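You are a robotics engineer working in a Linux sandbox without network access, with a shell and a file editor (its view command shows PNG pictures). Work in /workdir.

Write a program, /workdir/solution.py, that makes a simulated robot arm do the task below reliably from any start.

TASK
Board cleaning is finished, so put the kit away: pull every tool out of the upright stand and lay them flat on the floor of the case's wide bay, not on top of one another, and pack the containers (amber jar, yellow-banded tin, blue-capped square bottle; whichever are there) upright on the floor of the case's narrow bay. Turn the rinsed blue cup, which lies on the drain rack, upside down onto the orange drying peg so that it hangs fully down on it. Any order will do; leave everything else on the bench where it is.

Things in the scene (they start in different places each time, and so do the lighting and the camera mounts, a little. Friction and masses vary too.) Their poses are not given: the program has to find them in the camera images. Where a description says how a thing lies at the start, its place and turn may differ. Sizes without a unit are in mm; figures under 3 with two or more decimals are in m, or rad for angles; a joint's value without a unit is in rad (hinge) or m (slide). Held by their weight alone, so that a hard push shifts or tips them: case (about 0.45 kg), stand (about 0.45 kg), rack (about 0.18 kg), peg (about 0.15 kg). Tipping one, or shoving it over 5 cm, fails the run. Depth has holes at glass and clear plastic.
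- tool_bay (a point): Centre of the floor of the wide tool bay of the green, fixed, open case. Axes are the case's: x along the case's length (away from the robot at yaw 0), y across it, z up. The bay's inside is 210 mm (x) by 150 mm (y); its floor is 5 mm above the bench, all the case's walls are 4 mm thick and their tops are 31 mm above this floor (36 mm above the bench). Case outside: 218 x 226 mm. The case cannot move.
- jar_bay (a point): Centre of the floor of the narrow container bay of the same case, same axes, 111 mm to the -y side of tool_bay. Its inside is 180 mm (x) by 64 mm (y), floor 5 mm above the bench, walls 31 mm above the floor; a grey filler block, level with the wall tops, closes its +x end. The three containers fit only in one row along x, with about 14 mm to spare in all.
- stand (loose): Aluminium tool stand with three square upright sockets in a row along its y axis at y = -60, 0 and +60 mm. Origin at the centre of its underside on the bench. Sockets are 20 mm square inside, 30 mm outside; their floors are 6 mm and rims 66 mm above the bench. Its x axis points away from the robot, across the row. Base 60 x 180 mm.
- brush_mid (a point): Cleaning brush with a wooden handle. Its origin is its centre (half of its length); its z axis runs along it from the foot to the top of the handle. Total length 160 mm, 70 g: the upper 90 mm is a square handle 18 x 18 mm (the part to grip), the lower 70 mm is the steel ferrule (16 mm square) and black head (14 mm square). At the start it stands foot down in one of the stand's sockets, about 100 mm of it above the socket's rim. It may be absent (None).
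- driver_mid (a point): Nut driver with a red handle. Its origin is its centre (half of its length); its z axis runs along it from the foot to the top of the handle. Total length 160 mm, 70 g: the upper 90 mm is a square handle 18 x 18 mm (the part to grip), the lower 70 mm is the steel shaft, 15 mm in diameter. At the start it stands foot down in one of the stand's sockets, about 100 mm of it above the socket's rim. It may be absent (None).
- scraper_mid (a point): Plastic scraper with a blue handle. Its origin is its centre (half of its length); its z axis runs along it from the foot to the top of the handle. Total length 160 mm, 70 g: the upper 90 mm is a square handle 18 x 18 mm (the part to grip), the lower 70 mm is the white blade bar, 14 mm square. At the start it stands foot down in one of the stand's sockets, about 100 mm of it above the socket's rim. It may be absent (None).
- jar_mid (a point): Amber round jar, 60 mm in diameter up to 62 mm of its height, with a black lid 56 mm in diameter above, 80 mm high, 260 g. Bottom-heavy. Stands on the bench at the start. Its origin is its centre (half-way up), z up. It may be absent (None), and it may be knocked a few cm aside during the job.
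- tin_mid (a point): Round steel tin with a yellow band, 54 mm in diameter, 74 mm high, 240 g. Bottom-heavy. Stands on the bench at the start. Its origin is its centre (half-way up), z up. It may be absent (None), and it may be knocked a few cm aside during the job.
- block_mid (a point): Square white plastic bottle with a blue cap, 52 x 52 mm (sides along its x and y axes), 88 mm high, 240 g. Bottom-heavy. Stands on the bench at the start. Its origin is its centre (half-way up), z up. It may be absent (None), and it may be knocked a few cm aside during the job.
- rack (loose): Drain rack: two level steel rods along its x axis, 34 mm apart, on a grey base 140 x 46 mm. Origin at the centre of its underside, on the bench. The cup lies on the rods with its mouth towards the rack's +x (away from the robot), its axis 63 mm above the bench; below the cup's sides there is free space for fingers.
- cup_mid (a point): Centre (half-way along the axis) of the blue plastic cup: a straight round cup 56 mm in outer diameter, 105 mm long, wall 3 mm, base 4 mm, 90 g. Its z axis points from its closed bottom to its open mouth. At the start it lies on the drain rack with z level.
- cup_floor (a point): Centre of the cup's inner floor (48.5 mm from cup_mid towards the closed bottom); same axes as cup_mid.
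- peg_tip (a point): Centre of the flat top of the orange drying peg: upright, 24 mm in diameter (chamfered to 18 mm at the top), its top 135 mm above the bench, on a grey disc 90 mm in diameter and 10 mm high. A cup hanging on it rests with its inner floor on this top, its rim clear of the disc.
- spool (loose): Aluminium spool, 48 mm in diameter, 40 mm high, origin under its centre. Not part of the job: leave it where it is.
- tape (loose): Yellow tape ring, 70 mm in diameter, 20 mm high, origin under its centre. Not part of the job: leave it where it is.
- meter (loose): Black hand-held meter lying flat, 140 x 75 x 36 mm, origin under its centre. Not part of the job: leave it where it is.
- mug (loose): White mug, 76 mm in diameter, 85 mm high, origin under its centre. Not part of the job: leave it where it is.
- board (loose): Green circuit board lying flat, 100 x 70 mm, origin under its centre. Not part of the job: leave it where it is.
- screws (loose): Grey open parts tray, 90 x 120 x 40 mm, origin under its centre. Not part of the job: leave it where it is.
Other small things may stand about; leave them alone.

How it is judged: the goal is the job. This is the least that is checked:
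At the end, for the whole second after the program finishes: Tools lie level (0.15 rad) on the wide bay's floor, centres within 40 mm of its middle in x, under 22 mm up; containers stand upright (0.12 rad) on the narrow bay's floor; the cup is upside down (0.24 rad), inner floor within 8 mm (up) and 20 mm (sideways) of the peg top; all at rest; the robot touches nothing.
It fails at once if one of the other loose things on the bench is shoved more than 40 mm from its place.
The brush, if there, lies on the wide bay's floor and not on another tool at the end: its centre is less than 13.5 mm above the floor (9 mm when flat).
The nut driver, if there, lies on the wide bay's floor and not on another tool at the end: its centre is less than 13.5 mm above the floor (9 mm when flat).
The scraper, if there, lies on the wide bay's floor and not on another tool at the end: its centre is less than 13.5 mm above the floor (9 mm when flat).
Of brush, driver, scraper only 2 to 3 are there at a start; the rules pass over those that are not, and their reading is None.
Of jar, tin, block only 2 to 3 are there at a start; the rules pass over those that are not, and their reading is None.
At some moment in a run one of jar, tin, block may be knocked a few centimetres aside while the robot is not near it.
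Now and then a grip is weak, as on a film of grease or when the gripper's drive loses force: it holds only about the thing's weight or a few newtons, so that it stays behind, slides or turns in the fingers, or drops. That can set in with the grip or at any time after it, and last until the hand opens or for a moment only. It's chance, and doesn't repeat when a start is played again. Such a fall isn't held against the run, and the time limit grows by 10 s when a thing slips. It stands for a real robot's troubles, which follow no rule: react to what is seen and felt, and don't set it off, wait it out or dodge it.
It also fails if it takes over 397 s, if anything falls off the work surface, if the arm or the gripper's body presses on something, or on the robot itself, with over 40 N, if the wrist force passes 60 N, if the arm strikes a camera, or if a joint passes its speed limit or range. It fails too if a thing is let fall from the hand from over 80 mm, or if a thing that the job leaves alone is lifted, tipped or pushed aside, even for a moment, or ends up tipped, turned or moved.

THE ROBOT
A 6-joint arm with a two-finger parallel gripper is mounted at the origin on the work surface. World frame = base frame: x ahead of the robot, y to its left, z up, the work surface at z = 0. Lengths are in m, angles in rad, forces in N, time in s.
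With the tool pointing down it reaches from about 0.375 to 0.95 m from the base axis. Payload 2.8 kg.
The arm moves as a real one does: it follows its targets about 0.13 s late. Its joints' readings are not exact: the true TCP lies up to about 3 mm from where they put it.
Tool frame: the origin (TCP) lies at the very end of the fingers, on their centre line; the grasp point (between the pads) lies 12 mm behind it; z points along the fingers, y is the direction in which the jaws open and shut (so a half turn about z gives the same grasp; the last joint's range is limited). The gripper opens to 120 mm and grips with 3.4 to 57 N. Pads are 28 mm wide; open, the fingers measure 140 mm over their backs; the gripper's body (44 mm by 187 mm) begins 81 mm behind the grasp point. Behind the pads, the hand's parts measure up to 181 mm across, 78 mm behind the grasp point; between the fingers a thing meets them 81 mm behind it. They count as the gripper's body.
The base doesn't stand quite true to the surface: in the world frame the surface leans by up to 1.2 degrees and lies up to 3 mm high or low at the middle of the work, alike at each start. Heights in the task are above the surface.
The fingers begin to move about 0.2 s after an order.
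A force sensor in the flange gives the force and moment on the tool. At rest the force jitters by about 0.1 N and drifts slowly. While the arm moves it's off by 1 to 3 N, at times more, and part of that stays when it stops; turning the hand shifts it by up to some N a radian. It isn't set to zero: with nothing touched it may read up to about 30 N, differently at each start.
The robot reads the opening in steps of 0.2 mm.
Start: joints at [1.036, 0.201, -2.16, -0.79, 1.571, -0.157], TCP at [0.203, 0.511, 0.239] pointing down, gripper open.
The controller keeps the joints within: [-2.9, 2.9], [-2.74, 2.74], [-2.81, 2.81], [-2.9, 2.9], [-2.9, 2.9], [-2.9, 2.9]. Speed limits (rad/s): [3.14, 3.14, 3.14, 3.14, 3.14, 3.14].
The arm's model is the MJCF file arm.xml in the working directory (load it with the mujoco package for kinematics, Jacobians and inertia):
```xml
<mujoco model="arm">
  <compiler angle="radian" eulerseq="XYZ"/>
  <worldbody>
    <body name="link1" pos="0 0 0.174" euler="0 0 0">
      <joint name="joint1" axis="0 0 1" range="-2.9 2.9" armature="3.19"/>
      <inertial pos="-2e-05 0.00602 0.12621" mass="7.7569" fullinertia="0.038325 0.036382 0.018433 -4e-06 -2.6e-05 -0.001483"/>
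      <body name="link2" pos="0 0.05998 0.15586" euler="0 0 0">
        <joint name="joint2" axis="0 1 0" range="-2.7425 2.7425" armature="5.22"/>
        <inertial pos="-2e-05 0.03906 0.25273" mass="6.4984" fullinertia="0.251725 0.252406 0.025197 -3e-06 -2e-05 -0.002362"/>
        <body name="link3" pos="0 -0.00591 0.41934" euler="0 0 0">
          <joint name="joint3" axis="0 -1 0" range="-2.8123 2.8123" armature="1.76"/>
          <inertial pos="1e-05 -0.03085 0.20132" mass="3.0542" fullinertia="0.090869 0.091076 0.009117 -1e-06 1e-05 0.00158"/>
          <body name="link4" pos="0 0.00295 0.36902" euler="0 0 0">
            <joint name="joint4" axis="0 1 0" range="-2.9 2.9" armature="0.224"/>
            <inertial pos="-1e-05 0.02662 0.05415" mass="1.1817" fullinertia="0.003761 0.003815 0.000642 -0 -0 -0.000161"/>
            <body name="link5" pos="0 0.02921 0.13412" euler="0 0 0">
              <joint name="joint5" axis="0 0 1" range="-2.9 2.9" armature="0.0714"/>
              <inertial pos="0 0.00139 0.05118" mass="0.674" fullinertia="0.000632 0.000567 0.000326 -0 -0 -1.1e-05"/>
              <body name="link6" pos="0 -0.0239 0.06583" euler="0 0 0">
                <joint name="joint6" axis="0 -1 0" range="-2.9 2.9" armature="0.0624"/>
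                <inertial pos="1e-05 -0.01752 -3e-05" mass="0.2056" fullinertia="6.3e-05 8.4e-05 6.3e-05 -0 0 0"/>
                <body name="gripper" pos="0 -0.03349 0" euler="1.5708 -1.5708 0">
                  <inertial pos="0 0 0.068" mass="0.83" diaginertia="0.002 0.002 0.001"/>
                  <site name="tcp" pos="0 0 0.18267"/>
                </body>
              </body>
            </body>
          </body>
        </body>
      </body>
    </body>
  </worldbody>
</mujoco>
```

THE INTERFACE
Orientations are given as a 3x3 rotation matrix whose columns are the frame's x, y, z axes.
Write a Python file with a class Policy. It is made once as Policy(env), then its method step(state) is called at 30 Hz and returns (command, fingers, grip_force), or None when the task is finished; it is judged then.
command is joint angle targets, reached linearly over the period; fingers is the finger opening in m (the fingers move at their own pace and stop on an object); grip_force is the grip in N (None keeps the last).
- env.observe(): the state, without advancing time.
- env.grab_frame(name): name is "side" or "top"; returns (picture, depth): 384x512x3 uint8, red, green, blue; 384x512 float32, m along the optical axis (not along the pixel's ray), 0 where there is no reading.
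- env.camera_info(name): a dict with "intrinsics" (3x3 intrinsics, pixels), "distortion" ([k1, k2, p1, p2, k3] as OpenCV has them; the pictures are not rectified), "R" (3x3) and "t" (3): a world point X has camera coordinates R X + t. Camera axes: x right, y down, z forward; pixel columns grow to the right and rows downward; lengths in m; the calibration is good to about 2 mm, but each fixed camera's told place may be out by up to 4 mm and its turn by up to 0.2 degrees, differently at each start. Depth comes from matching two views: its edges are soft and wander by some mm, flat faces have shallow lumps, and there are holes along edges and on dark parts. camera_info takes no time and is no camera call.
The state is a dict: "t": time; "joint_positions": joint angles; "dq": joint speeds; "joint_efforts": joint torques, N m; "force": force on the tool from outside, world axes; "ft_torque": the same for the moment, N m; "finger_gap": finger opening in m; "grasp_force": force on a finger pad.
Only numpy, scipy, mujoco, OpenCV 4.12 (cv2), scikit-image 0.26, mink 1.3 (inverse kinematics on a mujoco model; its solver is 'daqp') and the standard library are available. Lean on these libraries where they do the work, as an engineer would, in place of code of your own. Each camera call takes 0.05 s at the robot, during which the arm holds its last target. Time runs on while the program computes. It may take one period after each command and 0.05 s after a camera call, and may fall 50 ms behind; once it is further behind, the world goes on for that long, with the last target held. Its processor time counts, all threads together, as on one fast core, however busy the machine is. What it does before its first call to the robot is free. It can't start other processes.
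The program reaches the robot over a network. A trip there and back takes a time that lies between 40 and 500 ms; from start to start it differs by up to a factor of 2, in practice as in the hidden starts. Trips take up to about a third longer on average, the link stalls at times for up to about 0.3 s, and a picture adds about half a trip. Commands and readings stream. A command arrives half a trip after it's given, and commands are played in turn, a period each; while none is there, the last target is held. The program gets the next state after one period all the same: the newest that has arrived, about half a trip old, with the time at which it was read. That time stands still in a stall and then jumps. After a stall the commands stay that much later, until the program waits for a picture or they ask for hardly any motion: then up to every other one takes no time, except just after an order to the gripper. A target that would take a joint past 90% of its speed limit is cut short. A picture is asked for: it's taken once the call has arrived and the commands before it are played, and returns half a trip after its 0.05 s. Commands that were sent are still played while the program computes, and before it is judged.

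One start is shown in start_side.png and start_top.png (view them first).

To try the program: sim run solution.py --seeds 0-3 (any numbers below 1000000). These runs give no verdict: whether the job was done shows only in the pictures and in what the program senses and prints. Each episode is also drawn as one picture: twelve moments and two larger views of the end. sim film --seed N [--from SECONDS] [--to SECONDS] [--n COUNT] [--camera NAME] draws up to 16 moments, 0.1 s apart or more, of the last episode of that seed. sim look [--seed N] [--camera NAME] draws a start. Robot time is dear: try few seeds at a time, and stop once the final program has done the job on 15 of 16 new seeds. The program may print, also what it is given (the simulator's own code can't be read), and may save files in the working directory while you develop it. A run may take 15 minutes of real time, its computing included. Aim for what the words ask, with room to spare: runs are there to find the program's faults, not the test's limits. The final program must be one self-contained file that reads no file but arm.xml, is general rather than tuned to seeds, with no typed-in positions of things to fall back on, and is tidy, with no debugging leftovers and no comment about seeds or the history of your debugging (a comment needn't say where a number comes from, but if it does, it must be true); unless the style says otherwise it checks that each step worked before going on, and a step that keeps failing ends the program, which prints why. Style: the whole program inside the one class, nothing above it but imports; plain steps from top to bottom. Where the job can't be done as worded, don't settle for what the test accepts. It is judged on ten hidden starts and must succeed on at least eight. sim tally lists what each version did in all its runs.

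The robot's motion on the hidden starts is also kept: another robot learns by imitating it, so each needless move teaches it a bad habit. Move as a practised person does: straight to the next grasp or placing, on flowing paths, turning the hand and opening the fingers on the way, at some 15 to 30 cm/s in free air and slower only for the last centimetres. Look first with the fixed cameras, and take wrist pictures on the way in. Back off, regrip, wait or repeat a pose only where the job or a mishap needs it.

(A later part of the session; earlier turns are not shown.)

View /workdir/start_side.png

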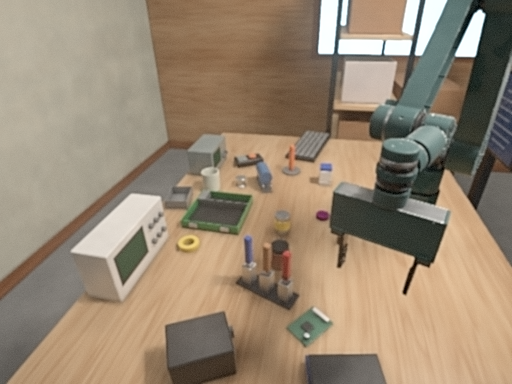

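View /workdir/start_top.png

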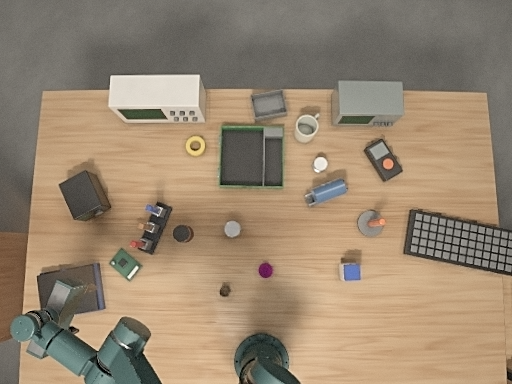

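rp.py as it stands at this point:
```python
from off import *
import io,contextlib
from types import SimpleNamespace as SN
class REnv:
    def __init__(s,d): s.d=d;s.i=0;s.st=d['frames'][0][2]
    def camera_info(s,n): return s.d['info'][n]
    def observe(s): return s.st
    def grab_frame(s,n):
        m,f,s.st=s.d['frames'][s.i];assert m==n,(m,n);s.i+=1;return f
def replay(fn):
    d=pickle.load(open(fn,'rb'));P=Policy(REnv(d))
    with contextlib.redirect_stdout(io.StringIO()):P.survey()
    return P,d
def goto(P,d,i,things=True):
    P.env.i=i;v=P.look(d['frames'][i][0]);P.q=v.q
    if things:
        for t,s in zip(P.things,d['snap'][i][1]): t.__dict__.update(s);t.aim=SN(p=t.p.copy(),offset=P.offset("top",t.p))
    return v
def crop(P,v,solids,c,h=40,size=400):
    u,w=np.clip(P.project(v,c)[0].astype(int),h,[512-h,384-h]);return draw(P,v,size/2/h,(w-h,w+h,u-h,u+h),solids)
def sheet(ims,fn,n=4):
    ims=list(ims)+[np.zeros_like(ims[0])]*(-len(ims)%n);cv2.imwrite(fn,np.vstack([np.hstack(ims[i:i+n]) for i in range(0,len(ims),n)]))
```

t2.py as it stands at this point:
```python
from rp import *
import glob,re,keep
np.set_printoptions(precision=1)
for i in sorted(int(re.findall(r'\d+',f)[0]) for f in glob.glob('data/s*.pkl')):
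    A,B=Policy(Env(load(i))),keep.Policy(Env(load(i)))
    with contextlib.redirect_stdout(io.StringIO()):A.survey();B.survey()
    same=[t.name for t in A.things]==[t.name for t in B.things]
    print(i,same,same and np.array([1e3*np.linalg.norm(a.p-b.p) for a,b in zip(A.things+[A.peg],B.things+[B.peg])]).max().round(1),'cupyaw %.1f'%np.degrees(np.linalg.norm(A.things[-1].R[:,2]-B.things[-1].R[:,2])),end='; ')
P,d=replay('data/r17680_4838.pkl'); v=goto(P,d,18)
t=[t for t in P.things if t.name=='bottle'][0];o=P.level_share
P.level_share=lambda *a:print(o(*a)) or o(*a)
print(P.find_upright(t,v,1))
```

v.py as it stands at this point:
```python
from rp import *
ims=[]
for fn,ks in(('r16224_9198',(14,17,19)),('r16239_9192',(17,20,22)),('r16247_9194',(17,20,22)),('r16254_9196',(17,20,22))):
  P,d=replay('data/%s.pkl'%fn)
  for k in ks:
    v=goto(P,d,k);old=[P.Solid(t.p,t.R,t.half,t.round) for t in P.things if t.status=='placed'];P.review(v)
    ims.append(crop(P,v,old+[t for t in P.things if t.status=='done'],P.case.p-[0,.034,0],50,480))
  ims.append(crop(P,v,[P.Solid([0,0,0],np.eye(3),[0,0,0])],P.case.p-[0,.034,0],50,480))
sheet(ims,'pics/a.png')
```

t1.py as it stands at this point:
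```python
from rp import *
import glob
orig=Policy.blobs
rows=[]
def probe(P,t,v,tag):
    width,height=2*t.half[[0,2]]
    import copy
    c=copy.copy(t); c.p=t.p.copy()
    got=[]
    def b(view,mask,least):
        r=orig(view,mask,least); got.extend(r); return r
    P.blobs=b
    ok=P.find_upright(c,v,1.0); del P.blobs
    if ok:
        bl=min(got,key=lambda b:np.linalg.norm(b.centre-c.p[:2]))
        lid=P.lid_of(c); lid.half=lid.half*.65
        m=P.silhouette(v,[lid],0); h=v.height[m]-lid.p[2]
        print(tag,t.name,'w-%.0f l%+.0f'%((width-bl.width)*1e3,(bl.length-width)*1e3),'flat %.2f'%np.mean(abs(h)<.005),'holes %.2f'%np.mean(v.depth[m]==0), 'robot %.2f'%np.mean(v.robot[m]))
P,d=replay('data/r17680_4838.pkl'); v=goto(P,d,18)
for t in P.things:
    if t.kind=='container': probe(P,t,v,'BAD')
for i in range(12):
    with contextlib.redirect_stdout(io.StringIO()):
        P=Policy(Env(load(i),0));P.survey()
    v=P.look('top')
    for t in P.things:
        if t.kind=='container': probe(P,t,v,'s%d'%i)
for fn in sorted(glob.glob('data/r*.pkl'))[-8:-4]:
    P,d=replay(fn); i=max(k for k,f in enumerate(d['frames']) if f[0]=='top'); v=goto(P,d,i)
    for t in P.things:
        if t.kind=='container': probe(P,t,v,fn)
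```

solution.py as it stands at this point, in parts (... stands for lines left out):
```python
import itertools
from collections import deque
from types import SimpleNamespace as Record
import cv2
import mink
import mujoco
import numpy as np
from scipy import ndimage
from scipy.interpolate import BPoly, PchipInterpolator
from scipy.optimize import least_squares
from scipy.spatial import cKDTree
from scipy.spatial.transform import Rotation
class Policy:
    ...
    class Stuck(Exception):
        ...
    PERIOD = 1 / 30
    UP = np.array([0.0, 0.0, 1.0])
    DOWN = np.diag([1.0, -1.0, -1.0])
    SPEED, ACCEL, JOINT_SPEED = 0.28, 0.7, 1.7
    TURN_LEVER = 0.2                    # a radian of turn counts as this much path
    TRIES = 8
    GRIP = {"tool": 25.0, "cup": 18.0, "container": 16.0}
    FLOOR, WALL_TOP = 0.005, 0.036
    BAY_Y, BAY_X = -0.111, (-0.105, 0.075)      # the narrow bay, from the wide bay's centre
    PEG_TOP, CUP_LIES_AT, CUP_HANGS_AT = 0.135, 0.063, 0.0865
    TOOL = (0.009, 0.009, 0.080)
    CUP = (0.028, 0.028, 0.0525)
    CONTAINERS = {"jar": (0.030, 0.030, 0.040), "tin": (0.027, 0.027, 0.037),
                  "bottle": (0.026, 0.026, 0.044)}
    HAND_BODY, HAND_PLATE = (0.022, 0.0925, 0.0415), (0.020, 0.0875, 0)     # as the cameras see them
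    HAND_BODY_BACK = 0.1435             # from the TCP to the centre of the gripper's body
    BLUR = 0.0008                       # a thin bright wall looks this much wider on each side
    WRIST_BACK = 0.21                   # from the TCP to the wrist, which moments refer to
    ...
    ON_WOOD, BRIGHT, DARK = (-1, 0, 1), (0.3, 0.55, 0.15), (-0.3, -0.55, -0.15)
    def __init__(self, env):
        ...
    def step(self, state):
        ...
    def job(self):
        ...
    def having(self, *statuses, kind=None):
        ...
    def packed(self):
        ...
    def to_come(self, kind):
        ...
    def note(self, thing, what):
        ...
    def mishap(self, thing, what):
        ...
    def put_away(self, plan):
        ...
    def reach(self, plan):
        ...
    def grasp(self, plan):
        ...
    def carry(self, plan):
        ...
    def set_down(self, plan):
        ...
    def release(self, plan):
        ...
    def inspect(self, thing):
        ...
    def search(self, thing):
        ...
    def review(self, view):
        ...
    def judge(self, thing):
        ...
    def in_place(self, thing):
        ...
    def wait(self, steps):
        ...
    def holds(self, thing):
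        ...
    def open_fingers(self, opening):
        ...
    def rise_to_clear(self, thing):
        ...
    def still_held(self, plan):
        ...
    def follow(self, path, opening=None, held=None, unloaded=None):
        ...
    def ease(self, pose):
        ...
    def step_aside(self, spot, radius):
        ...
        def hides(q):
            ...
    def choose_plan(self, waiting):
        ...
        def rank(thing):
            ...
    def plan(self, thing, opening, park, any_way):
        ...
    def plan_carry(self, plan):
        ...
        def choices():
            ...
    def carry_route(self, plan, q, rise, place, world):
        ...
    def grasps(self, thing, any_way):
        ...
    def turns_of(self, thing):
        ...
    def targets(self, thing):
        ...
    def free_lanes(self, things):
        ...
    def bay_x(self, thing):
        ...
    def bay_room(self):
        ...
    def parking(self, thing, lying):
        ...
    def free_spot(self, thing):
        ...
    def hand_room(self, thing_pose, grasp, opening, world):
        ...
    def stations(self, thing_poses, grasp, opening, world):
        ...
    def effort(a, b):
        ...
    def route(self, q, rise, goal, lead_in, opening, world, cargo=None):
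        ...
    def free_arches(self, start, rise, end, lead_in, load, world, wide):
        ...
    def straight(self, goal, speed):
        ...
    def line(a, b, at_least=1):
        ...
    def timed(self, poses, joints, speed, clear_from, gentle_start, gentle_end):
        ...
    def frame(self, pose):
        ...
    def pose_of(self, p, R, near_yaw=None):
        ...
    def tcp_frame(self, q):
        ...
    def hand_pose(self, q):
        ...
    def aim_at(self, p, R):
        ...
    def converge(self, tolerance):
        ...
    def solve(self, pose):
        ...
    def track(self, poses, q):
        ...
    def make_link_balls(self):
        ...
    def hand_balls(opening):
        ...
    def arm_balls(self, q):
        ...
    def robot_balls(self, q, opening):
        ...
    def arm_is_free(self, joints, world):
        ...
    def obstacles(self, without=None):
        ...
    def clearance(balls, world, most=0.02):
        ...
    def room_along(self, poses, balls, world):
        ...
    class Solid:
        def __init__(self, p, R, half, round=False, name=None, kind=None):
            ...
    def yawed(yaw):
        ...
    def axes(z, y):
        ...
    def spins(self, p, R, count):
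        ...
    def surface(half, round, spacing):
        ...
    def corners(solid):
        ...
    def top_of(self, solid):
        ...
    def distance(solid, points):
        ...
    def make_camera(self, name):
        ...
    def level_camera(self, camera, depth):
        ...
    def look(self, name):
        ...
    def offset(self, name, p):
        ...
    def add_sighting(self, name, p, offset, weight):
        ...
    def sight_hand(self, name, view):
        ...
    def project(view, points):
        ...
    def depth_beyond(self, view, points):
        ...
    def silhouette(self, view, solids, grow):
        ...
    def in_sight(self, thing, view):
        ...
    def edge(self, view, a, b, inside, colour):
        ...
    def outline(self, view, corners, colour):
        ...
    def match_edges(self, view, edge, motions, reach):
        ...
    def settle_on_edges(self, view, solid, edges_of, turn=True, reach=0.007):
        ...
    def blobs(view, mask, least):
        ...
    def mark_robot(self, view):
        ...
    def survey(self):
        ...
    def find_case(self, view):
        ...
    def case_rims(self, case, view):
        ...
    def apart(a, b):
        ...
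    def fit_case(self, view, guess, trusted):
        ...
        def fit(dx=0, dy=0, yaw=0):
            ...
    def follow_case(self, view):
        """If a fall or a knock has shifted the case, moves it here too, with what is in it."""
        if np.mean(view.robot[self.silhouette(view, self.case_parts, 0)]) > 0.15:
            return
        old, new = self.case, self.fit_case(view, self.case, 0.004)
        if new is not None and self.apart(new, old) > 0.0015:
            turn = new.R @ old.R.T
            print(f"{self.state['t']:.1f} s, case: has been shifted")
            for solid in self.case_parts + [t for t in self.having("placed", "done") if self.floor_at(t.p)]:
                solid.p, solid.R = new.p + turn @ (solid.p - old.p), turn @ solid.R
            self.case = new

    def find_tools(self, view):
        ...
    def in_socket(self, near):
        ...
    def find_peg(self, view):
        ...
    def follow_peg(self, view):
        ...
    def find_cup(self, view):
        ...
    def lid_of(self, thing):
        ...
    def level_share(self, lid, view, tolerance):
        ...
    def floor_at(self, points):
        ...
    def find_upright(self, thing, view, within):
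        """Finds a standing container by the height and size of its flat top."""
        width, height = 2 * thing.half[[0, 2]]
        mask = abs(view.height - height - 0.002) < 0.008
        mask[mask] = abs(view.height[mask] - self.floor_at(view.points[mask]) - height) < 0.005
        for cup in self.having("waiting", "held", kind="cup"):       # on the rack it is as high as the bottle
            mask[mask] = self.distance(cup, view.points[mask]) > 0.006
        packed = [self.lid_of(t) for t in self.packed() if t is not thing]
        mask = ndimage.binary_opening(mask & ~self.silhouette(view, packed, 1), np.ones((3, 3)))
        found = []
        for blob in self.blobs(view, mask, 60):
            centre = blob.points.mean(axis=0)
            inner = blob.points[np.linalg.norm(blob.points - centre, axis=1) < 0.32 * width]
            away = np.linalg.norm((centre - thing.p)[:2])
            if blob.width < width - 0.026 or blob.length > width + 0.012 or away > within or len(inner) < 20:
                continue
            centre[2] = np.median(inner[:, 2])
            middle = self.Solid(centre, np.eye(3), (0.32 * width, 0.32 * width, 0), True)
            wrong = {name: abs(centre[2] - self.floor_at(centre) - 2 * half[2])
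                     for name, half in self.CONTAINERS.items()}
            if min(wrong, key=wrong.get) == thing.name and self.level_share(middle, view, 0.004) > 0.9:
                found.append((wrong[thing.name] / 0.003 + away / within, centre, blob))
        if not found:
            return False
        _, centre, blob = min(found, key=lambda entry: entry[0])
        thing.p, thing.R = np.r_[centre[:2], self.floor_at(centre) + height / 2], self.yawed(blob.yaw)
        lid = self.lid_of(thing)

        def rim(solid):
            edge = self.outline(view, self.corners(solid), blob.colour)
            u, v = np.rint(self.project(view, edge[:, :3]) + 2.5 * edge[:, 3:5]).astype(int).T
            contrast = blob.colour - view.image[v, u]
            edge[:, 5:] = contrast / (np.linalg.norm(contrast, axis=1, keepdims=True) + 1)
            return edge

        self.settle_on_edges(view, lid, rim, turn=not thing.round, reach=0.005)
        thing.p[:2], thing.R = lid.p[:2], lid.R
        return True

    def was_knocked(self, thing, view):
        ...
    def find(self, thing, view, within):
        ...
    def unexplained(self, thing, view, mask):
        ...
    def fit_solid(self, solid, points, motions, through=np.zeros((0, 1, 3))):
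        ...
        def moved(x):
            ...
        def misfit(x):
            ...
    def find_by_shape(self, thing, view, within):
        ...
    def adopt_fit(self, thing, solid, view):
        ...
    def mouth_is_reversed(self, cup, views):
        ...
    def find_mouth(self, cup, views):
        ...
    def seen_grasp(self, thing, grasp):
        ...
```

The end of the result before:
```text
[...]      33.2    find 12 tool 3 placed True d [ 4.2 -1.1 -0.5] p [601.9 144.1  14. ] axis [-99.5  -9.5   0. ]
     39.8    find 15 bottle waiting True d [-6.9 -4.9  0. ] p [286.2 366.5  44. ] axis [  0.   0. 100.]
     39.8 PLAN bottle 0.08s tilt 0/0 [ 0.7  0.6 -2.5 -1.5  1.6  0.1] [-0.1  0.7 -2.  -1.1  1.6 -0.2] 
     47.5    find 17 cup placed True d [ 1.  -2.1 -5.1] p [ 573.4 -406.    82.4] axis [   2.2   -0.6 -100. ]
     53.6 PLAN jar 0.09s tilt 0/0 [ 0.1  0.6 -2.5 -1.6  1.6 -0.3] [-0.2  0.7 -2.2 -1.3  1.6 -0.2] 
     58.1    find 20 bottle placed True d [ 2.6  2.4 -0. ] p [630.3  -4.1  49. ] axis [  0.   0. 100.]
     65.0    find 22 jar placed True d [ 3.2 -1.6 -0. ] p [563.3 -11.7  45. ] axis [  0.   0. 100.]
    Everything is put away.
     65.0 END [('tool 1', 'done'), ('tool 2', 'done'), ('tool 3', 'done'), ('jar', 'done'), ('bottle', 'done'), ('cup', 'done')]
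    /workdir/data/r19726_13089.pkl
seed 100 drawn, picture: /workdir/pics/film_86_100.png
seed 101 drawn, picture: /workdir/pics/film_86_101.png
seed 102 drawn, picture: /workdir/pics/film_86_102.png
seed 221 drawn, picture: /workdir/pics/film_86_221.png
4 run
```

```bash
cd /workdir && export OMP_NUM_THREADS=1 && cat > t2.py <<'E'
from rp import *
import copy
np.set_printoptions(precision=1)
P,d=replay('data/r19726_13089.pkl');ims=[];c0=P.case;I=[]
for i in [0]+list(range(2,len(d['frames']))):
    v=goto(P,d,i,i>0)
    if d['frames'][i][0]!='top':continue
    c=copy.deepcopy(c0);sc=P.settle_on_edges(v,c,lambda s:P.case_rims(s,v),reach=.014)
    print(i,'%.2f robot %.2f'%(sc,np.mean(v.robot[P.silhouette(v,P.case_parts,0)])),(c.p-c0.p)@c0.R*1e3,'%.1f'%(100*c.R[:,0]@c0.R[:,1]))
    b=[t for t in P.things if t.name=='bottle'][0]
    if i in(0,6,11,15):
        ok=P.find_upright(b,v,.12);ims.append(crop(P,v,[b],b.p,25,400));I.append(crop(P,v,[],b.p,25,400))
ims+=I
for i in (0,6,12,17): v=goto(P,d,i,False);ims.append(crop(P,v,[],c0.p+[0,-.03,0],50,400))
sheet(ims,'pics/a.png')
E
python t2.py
```

View /workdir/pics/a.png

```text
0 0.79 robot 0.00 [ 0.1 -0.   0. ] -0.4
2 0.79 robot 0.00 [ 0.1 -0.   0. ] -0.4
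3 0.79 robot 0.00 [ 0.1 -0.   0. ] -0.4
5 0.69 robot 0.31 [-1.5 -0.1  0. ] -0.4
6 0.72 robot 0.13 [-1.7  0.1  0. ] 0.1
8 0.80 robot 0.66 [ 0.2 -0.   0. ] -0.3
9 0.77 robot 0.42 [0.  0.1 0. ] -0.2
11 0.73 robot 0.41 [-0.1  0.   0. ] -0.5
12 0.76 robot 0.04 [ 0.1 -0.   0. ] -0.4
14 0.78 robot 0.00 [-0.1  0.   0. ] -0.1
15 0.78 robot 0.00 [ 0.1 -0.   0. ] -0.4
17 0.78 robot 0.00 [-0.1  0.   0. ] -0.3
18 0.71 robot 0.52 [-0.   1.9  0. ] -0.5
20 0.69 robot 0.01 [-0.1  0.4  0. ] -0.1
21 0.64 robot 0.39 [0.  0.5 0. ] -0.2
22 0.69 robot 0.27 [0.  0.3 0. ] -0.1
```

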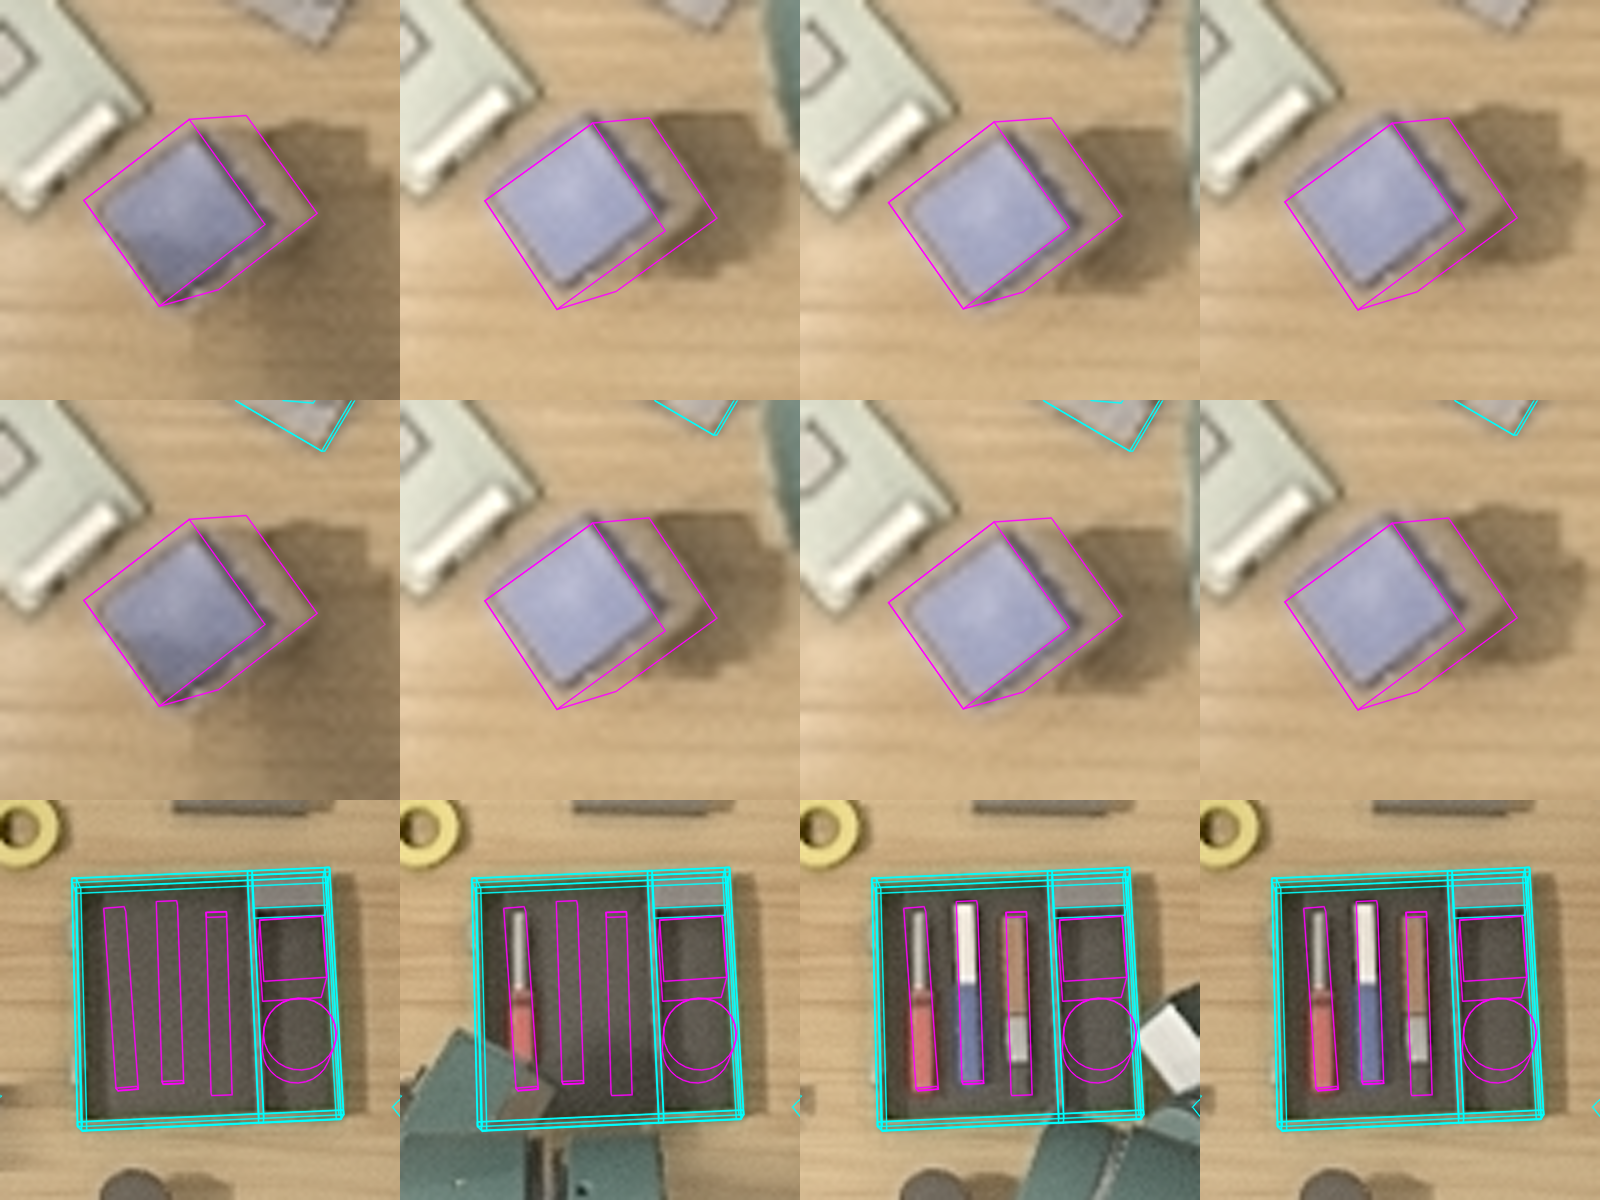

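```bash
cd /workdir && export OMP_NUM_THREADS=1 && cat > t2.py <<'E'
from rp import *
import glob,re,copy
np.set_printoptions(precision=1)
R={}
for i in sorted(int(re.findall(r'\d+',f)[0]) for f in glob.glob('data/s*.pkl')):
    P=Policy(Env(load(i)))
    with contextlib.redirect_stdout(io.StringIO()):P.survey()
    view=P.look('top')
    for t in P.things:
        if t.kind!='container':continue
        sc=[];p0=t.p.copy();so=P.settle_on_edges
        for h in np.arange(.021,.0301,.001):
            c=copy.deepcopy(t)
            P.lid_of=lambda th,h=h:P.Solid(th.p+th.half[2]*th.R[:,2],th.R,(h,h,0),th.round)
            P.settle_on_edges=lambda *a,**k:sc.append(so(*a,**k))
            P.find_upright(c,view,.1)
        del P.settle_on_edges,P.lid_of
        R.setdefault(t.name,[]).append(sc)
for n,L in R.items():print(n,np.mean(L,0).round(2).tolist(),np.bincount(np.argmax(L,1),minlength=10))
E
python t2.py
```

```text
jar [0.31, 0.33, 0.35, 0.37, 0.44, 0.51, 0.55, 0.57, 0.61, 0.63] [ 0  0  0  0  0  0  3  3  9 18]
bottle [0.46, 0.5, 0.55, 0.6, 0.65, 0.67, 0.64, 0.57, 0.52, 0.47] [ 0  0  0  4 11 14  9  1  0  1]
tin [0.37, 0.39, 0.43, 0.48, 0.56, 0.62, 0.59, 0.5, 0.44, 0.42] [ 0  0  0  0  6 17  8  0  0  1]
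```

```bash
cd /workdir && export OMP_NUM_THREADS=1 && cat > t2.py <<'E'
from rp import *
import glob,re,copy,os
np.set_printoptions(precision=1,linewidth=200)
ims=[]
H=np.arange(.022,.0271,.001)
for fn in sorted(glob.glob('data/r*.pkl'),key=os.path.getmtime)[-13:]:
    P,d=replay(fn)
    for i in range(2,len(d['frames'])):
        v=goto(P,d,i)
        if d['frames'][i][0]!='top':continue
        with contextlib.redirect_stdout(io.StringIO()):P.follow_case(v)
        t=[t for t in P.things if t.name=='bottle']
        if not t or t[0].status!='placed' or not P.in_sight(t[0],v):continue
        t=t[0];E=[];sc=[];so=P.settle_on_edges
        for h in list(H)+[0]:
            c=copy.deepcopy(t)
            P.lid_of=lambda th,h=h:P.Solid(th.p+th.half[2]*th.R[:,2],th.R,(h,h,0),th.round)
            P.settle_on_edges=lambda *a,**k:h and sc.append(so(*a,**k))
            P.find_upright(c,v,.1);E.append((c.p-t.p)@P.case.R*1e3)
        del P.settle_on_edges,P.lid_of
        E=np.array(E);print(fn[5:11],'x',E[:,0],'y',E[:,1],np.array(sc)*100)
        P.things0=P.things;ims.append(crop(P,v,[P.lid_of(t)],P.lid_of(t).p,18,360));break
sheet(ims,'pics/a.png',5)
E
python t2.py
```

View /workdir/pics/a.png

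```text
r18073 x [  0.    0.    0.    0.    0.    0.  -19.4] y [0.  0.  0.  0.  0.  0.  7.8] []
r18078 x [ 0.   0.   0.   0.   0.   0.  -1.6] y [ 0.   0.   0.   0.   0.   0.  -0.8] []
r18290 x [ 0.   0.   0.   0.   0.   0.  -7.5] y [ 0.   0.   0.   0.   0.   0.  -4.9] []
r18301 x [0.  0.  0.  0.  0.  0.  4.2] y [0.  0.  0.  0.  0.  0.  0.3] []
r18312 x [ 0.   0.   0.   0.   0.   0.  -1.3] y [ 0.   0.   0.   0.   0.   0.  -0.6] []
r18314 x [ 0.   0.   0.   0.   0.   0.  -0.5] y [ 0.   0.   0.   0.   0.   0.  -2.5] []
r18701 x [0.  0.  0.  0.  0.  0.  1.9] y [0.  0.  0.  0.  0.  0.  0.6] []
r18715 x [0.  0.  0.  0.  0.  0.  1.6] y [ 0.   0.   0.   0.   0.   0.  -0.9] []
r18720 x [0.  0.  0.  0.  0.  0.  2.5] y [0.  0.  0.  0.  0.  0.  0.8] []
r19716 x [ 0.   0.   0.   0.   0.   0.  -0.5] y [ 0.   0.   0.   0.   0.   0.  -1.7] []
r19721 x [ 0.   0.   0.   0.   0.   0.  -1.7] y [ 0.   0.   0.   0.   0.   0.  -2.9] []
r19721 x [ 0.   0.   0.   0.   0.   0.  -0.2] y [ 0.   0.   0.   0.   0.   0.  -2.4] []
r19726 x [0.  0.  0.  0.  0.  0.  3.9] y [ 0.   0.   0.   0.   0.   0.  -1.4] []
```

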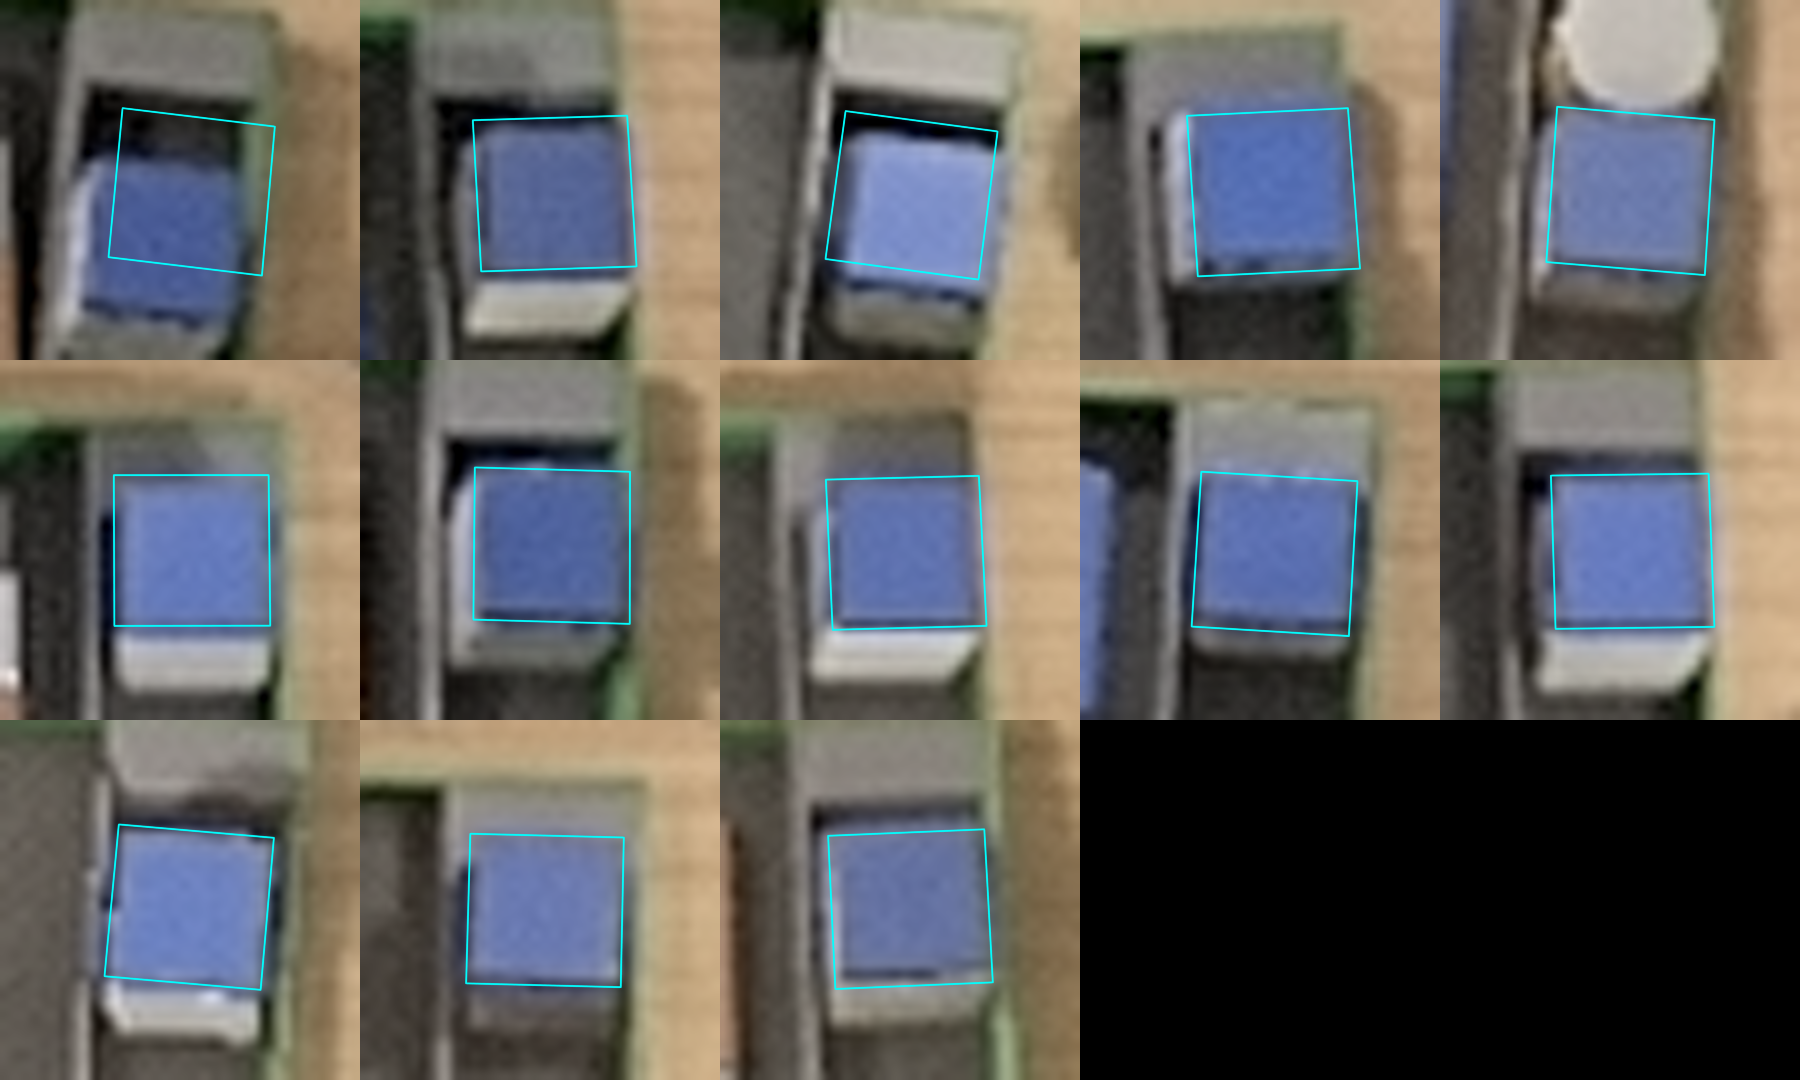

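```bash
cd /workdir && export OMP_NUM_THREADS=1 && cat > t2.py <<'E'
from rp import *
import glob,re,copy,os
np.set_printoptions(precision=1,linewidth=200)
H=[.024,.025,.026,0]
def est(P,t,v):
    E=[];so=P.settle_on_edges;p,R=t.p.copy(),t.R
    for h in H:
        P.lid_of=lambda th,h=h:P.Solid(th.p+th.half[2]*th.R[:,2],th.R,(h+(th.half[0]-.026-.002*(th.name=='jar')),)*2+(0,),th.round)
        P.settle_on_edges=lambda *a,**k:h and so(*a,**k)
        ok=P.find_upright(t,v,.02);E.append(t.p[:2]*1e3 if ok else [np.nan]*2);t.p,t.R=p.copy(),R
    del P.settle_on_edges,P.lid_of
    E=np.array(E);return np.vstack([E,(E[2]+E[3])/2,(E[1]+E[3])/2])
bay={};rep={}
for fn in sorted(glob.glob('data/r*.pkl'),key=os.path.getmtime)[-13:]:
    P,d=replay(fn);S={};seen=set()
    for i in range(2,len(d['frames'])):
        v=goto(P,d,i)
        if d['frames'][i][0]!='top':continue
        for t in P.things:
            if t.kind!='container' or not P.in_sight(t,v):continue
            if t.status=='placed' and t.name not in seen:
                seen.add(t.name);e=(est(P,t,v)-t.p[:2]*1e3)@P.case.R[:2,:2]
                if np.all(abs(e)<7):bay.setdefault(t.name,[]).append(e)
            if t.status=='waiting': S.setdefault(t.name,[]).append(est(P,t,v))
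    for n,L in S.items():
        L=np.array(L);L=L[~np.isnan(L).any((1,2))]
        if len(L)<3:continue
        L=L[np.linalg.norm(L[:,3]-np.median(L[:,3],0),axis=1)<10]
        if len(L)>2:rep.setdefault(n,[]).append(np.c_[np.sqrt(L.var(0).sum(1)),np.linalg.norm(L.mean(0)-L[:,3].mean(0),axis=1)])
for n,L in bay.items():L=np.array(L);print('bay',n,len(L),'rms x',np.sqrt((L[...,0]**2).mean(0)),'y',np.sqrt((L[...,1]**2).mean(0)))
for n,L in rep.items():L=np.array(L);print('bench',n,len(L),'spread mean',L[...,0].mean(0),'max',L[...,0].max(0),'vs depth',L[...,1].mean(0),L[...,1].max(0))
E
python t2.py
```

```text
bay bottle 11 rms x [3.3 3.4 2.8 2.1 2.1 2.5] y [2.2 2.3 3.1 1.5 1.8 1.7]
bay jar 10 rms x [3.2 3.4 3.9 2.3 2.6 2.4] y [2.2 2.2 2.4 1.8 1.7 1.5]
bay tin 5 rms x [1.6 1.  2.1 2.4 2.1 1.7] y [0.8 0.6 2.  2.  1.7 1.1]
bench jar 13 spread mean [0.8 0.6 0.5 1.  0.6 0.7] max [4.7 3.9 1.8 1.3 0.8 2.1] vs depth [4.5 3.7 2.5 0.  1.3 1.9] [6.  5.7 4.3 0.  2.2 2.8]
bench bottle 11 spread mean [0.7 0.6 0.8 1.  0.7 0.6] max [2.8 2.3 4.2 1.6 2.2 1.1] vs depth [2.8 2.3 1.7 0.  0.8 1.2] [4.9 5.1 4.3 0.  2.2 2.5]
bench tin 6 spread mean [0.4 0.3 0.6 1.  0.6 0.5] max [0.8 0.6 1.1 1.2 0.9 0.7] vs depth [1.9 1.9 2.  0.  1.  0.9] [3.9 3.1 2.9 0.  1.4 1.6]
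```

```bash
cd /workdir && cat > e1.py <<'E'
exec(open('ed.py').read())
rep('''        thing.p[:2], thing.R = lid.p[:2], lid.R
''','''        thing.p[:2], thing.R = (lid.p[:2] + centre[:2]) / 2, lid.R      # outline and depth err differently
''')
rep('self.apart(new, old) > 0.0015','self.apart(new, old) > 0.002')
save()
E
python e1.py; awk 'length>120' solution.py; python -m pyflakes solution.py; sim run solution.py --seeds 300-303 | tee val1.txt; cat > ends.py <<'E'
import cv2,sys,re,numpy as np
ims=[]
for f in re.findall(r'picture: (\S+)',open(sys.argv[1]).read()):
    im=cv2.imread(f);a=cv2.resize(im[760:1010,130:480],None,fx=1.8,fy=1.8,interpolation=cv2.INTER_CUBIC);b=cv2.resize(im[790:1040,740:1000],None,fx=1.8,fy=1.8,interpolation=cv2.INTER_CUBIC)
    c=np.hstack([a,b]);cv2.putText(c,f.split('_')[-1][:-4],(5,25),0,.9,(0,255,255),2);ims.append(c)
ims+=[ims[0]*0]*(len(ims)%2)
cv2.imwrite('pics/a.png',np.vstack([np.hstack(ims[i:i+2]) for i in range(0,len(ims),2)]))
E
python ends.py val1.txt
```

View /workdir/pics/a.png

```text
seed 300: ran (68.91 s, 2.23 s of it while the program computed)
  peaks (forces smoothed over 0.04 s; joint_speed as a share of its limit): {'wrist_N': 3.64, 'joint_speed': 0.49}
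  printed:
    Found: tool 1, tool 2, jar, tin, bottle, cup
    60.2 s, case: has been shifted
    Everything is put away.
seed 301: ran (237.13 s, 4.72 s of it while the program computed)
  peaks (forces smoothed over 0.04 s; joint_speed as a share of its limit): {'wrist_N': 40.33, 'joint_speed': 0.54}
  printed:
    Found: tool 1, tool 2, tool 3, jar, tin, bottle, cup
    26.9 s, case: has been shifted
    37.0 s, case: has been shifted
    43.9 s, case: has been shifted
    49.9 s, case: has been shifted
    54.3 s, bottle: has landed on the edge of the bay
    56.9 s, bottle: has landed on the edge of the bay
    59.6 s, bottle: has landed on the edge of the bay
    62.3 s, bottle: has landed on the edge of the bay
    63.8 s, bottle: does not go in, so it is put aside for a new try
    68.0 s, case: has been shifted
    77.8 s, bottle: has landed on the edge of the bay
    80.5 s, bottle: has landed on the edge of the bay
    83.2 s, bottle: has landed on the edge of the bay
    85.9 s, bottle: has landed on the edge of the bay
    87.3 s, bottle: does not go in, so it is put aside for a new try
    101.2 s, bottle: has landed on the edge of the bay
    103.8 s, bottle: has landed on the edge of the bay
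    106.6 s, bottle: has landed on the edge of the bay
    109.5 s, bottle: has landed on the edge of the bay
    110.9 s, bottle: does not go in, so it is put aside for a new try
    124.8 s, bottle: has landed on the edge of the bay
    127.4 s, bottle: has landed on the edge of the bay
    130.0 s, bottle: has landed on the edge of the bay
    132.7 s, bottle: has landed on the edge of the bay
    134.2 s, bottle: does not go in, so it is put aside for a new try
    148.1 s, bottle: has landed on the edge of the bay
    151.0 s, bottle: has landed on the edge of the bay
    154.1 s, bottle: has landed on the edge of the bay
    156.7 s, bottle: has landed on the edge of the bay
    158.2 s, bottle: does not go in, so it is put aside for a new try
    172.2 s, bottle: has landed on the edge of the bay
    174.9 s, bottle: has landed on the edge of the bay
    177.6 s, bottle: has landed on the edge of the bay
    180.2 s, bottle: has landed on the edge of the bay
    181.7 s, bottle: does not go in, so it is put aside for a new try
    195.5 s, bottle: has landed on the edge of the bay
    198.1 s, bottle: has landed on the edge of the bay
    201.0 s, bottle: has landed on the edge of the bay
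    203.9 s, bottle: has landed on the edge of the bay
    205.4 s, bottle: does not go in, so it is put aside for a new try
    219.2 s, bottle: has landed on the edge of the bay
    221.9 s, bottle: has landed on the edge of the bay
    224.6 s, bottle: has landed on the edge of the bay
    227.3 s, bottle: has landed on the edge of the bay
    228.8 s, bottle: does not go in, so it is put aside for a new try
    Stopped: the bottle is not in its place after 8 tries
seed 302: ran (72.38 s, 1.78 s of it while the program computed)
  peaks (forces smoothed over 0.04 s; joint_speed as a share of its limit): {'wrist_N': 4.07, 'joint_speed': 0.34}
  printed:
    Found: tool 1, tool 2, jar, tin, bottle, cup
    10.2 s, tool 2: has shifted in the fingers
    12.1 s, tool 2: has shifted in the fingers
    Everything is put away.
seed 303: ran (69.11 s, 1.53 s of it while the program computed)
  peaks (forces smoothed over 0.04 s; joint_speed as a share of its limit): {'wrist_N': 4.15, 'joint_speed': 0.54}
  printed:
    Found: tool 1, tool 2, jar, tin, bottle, cup
    Everything is put away.
seed 300 drawn, picture: /workdir/pics/film_90_300.png
seed 301 drawn, picture: /workdir/pics/film_90_301.png
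seed 302 drawn, picture: /workdir/pics/film_90_302.png
seed 303 drawn, picture: /workdir/pics/film_90_303.png
4 run
```

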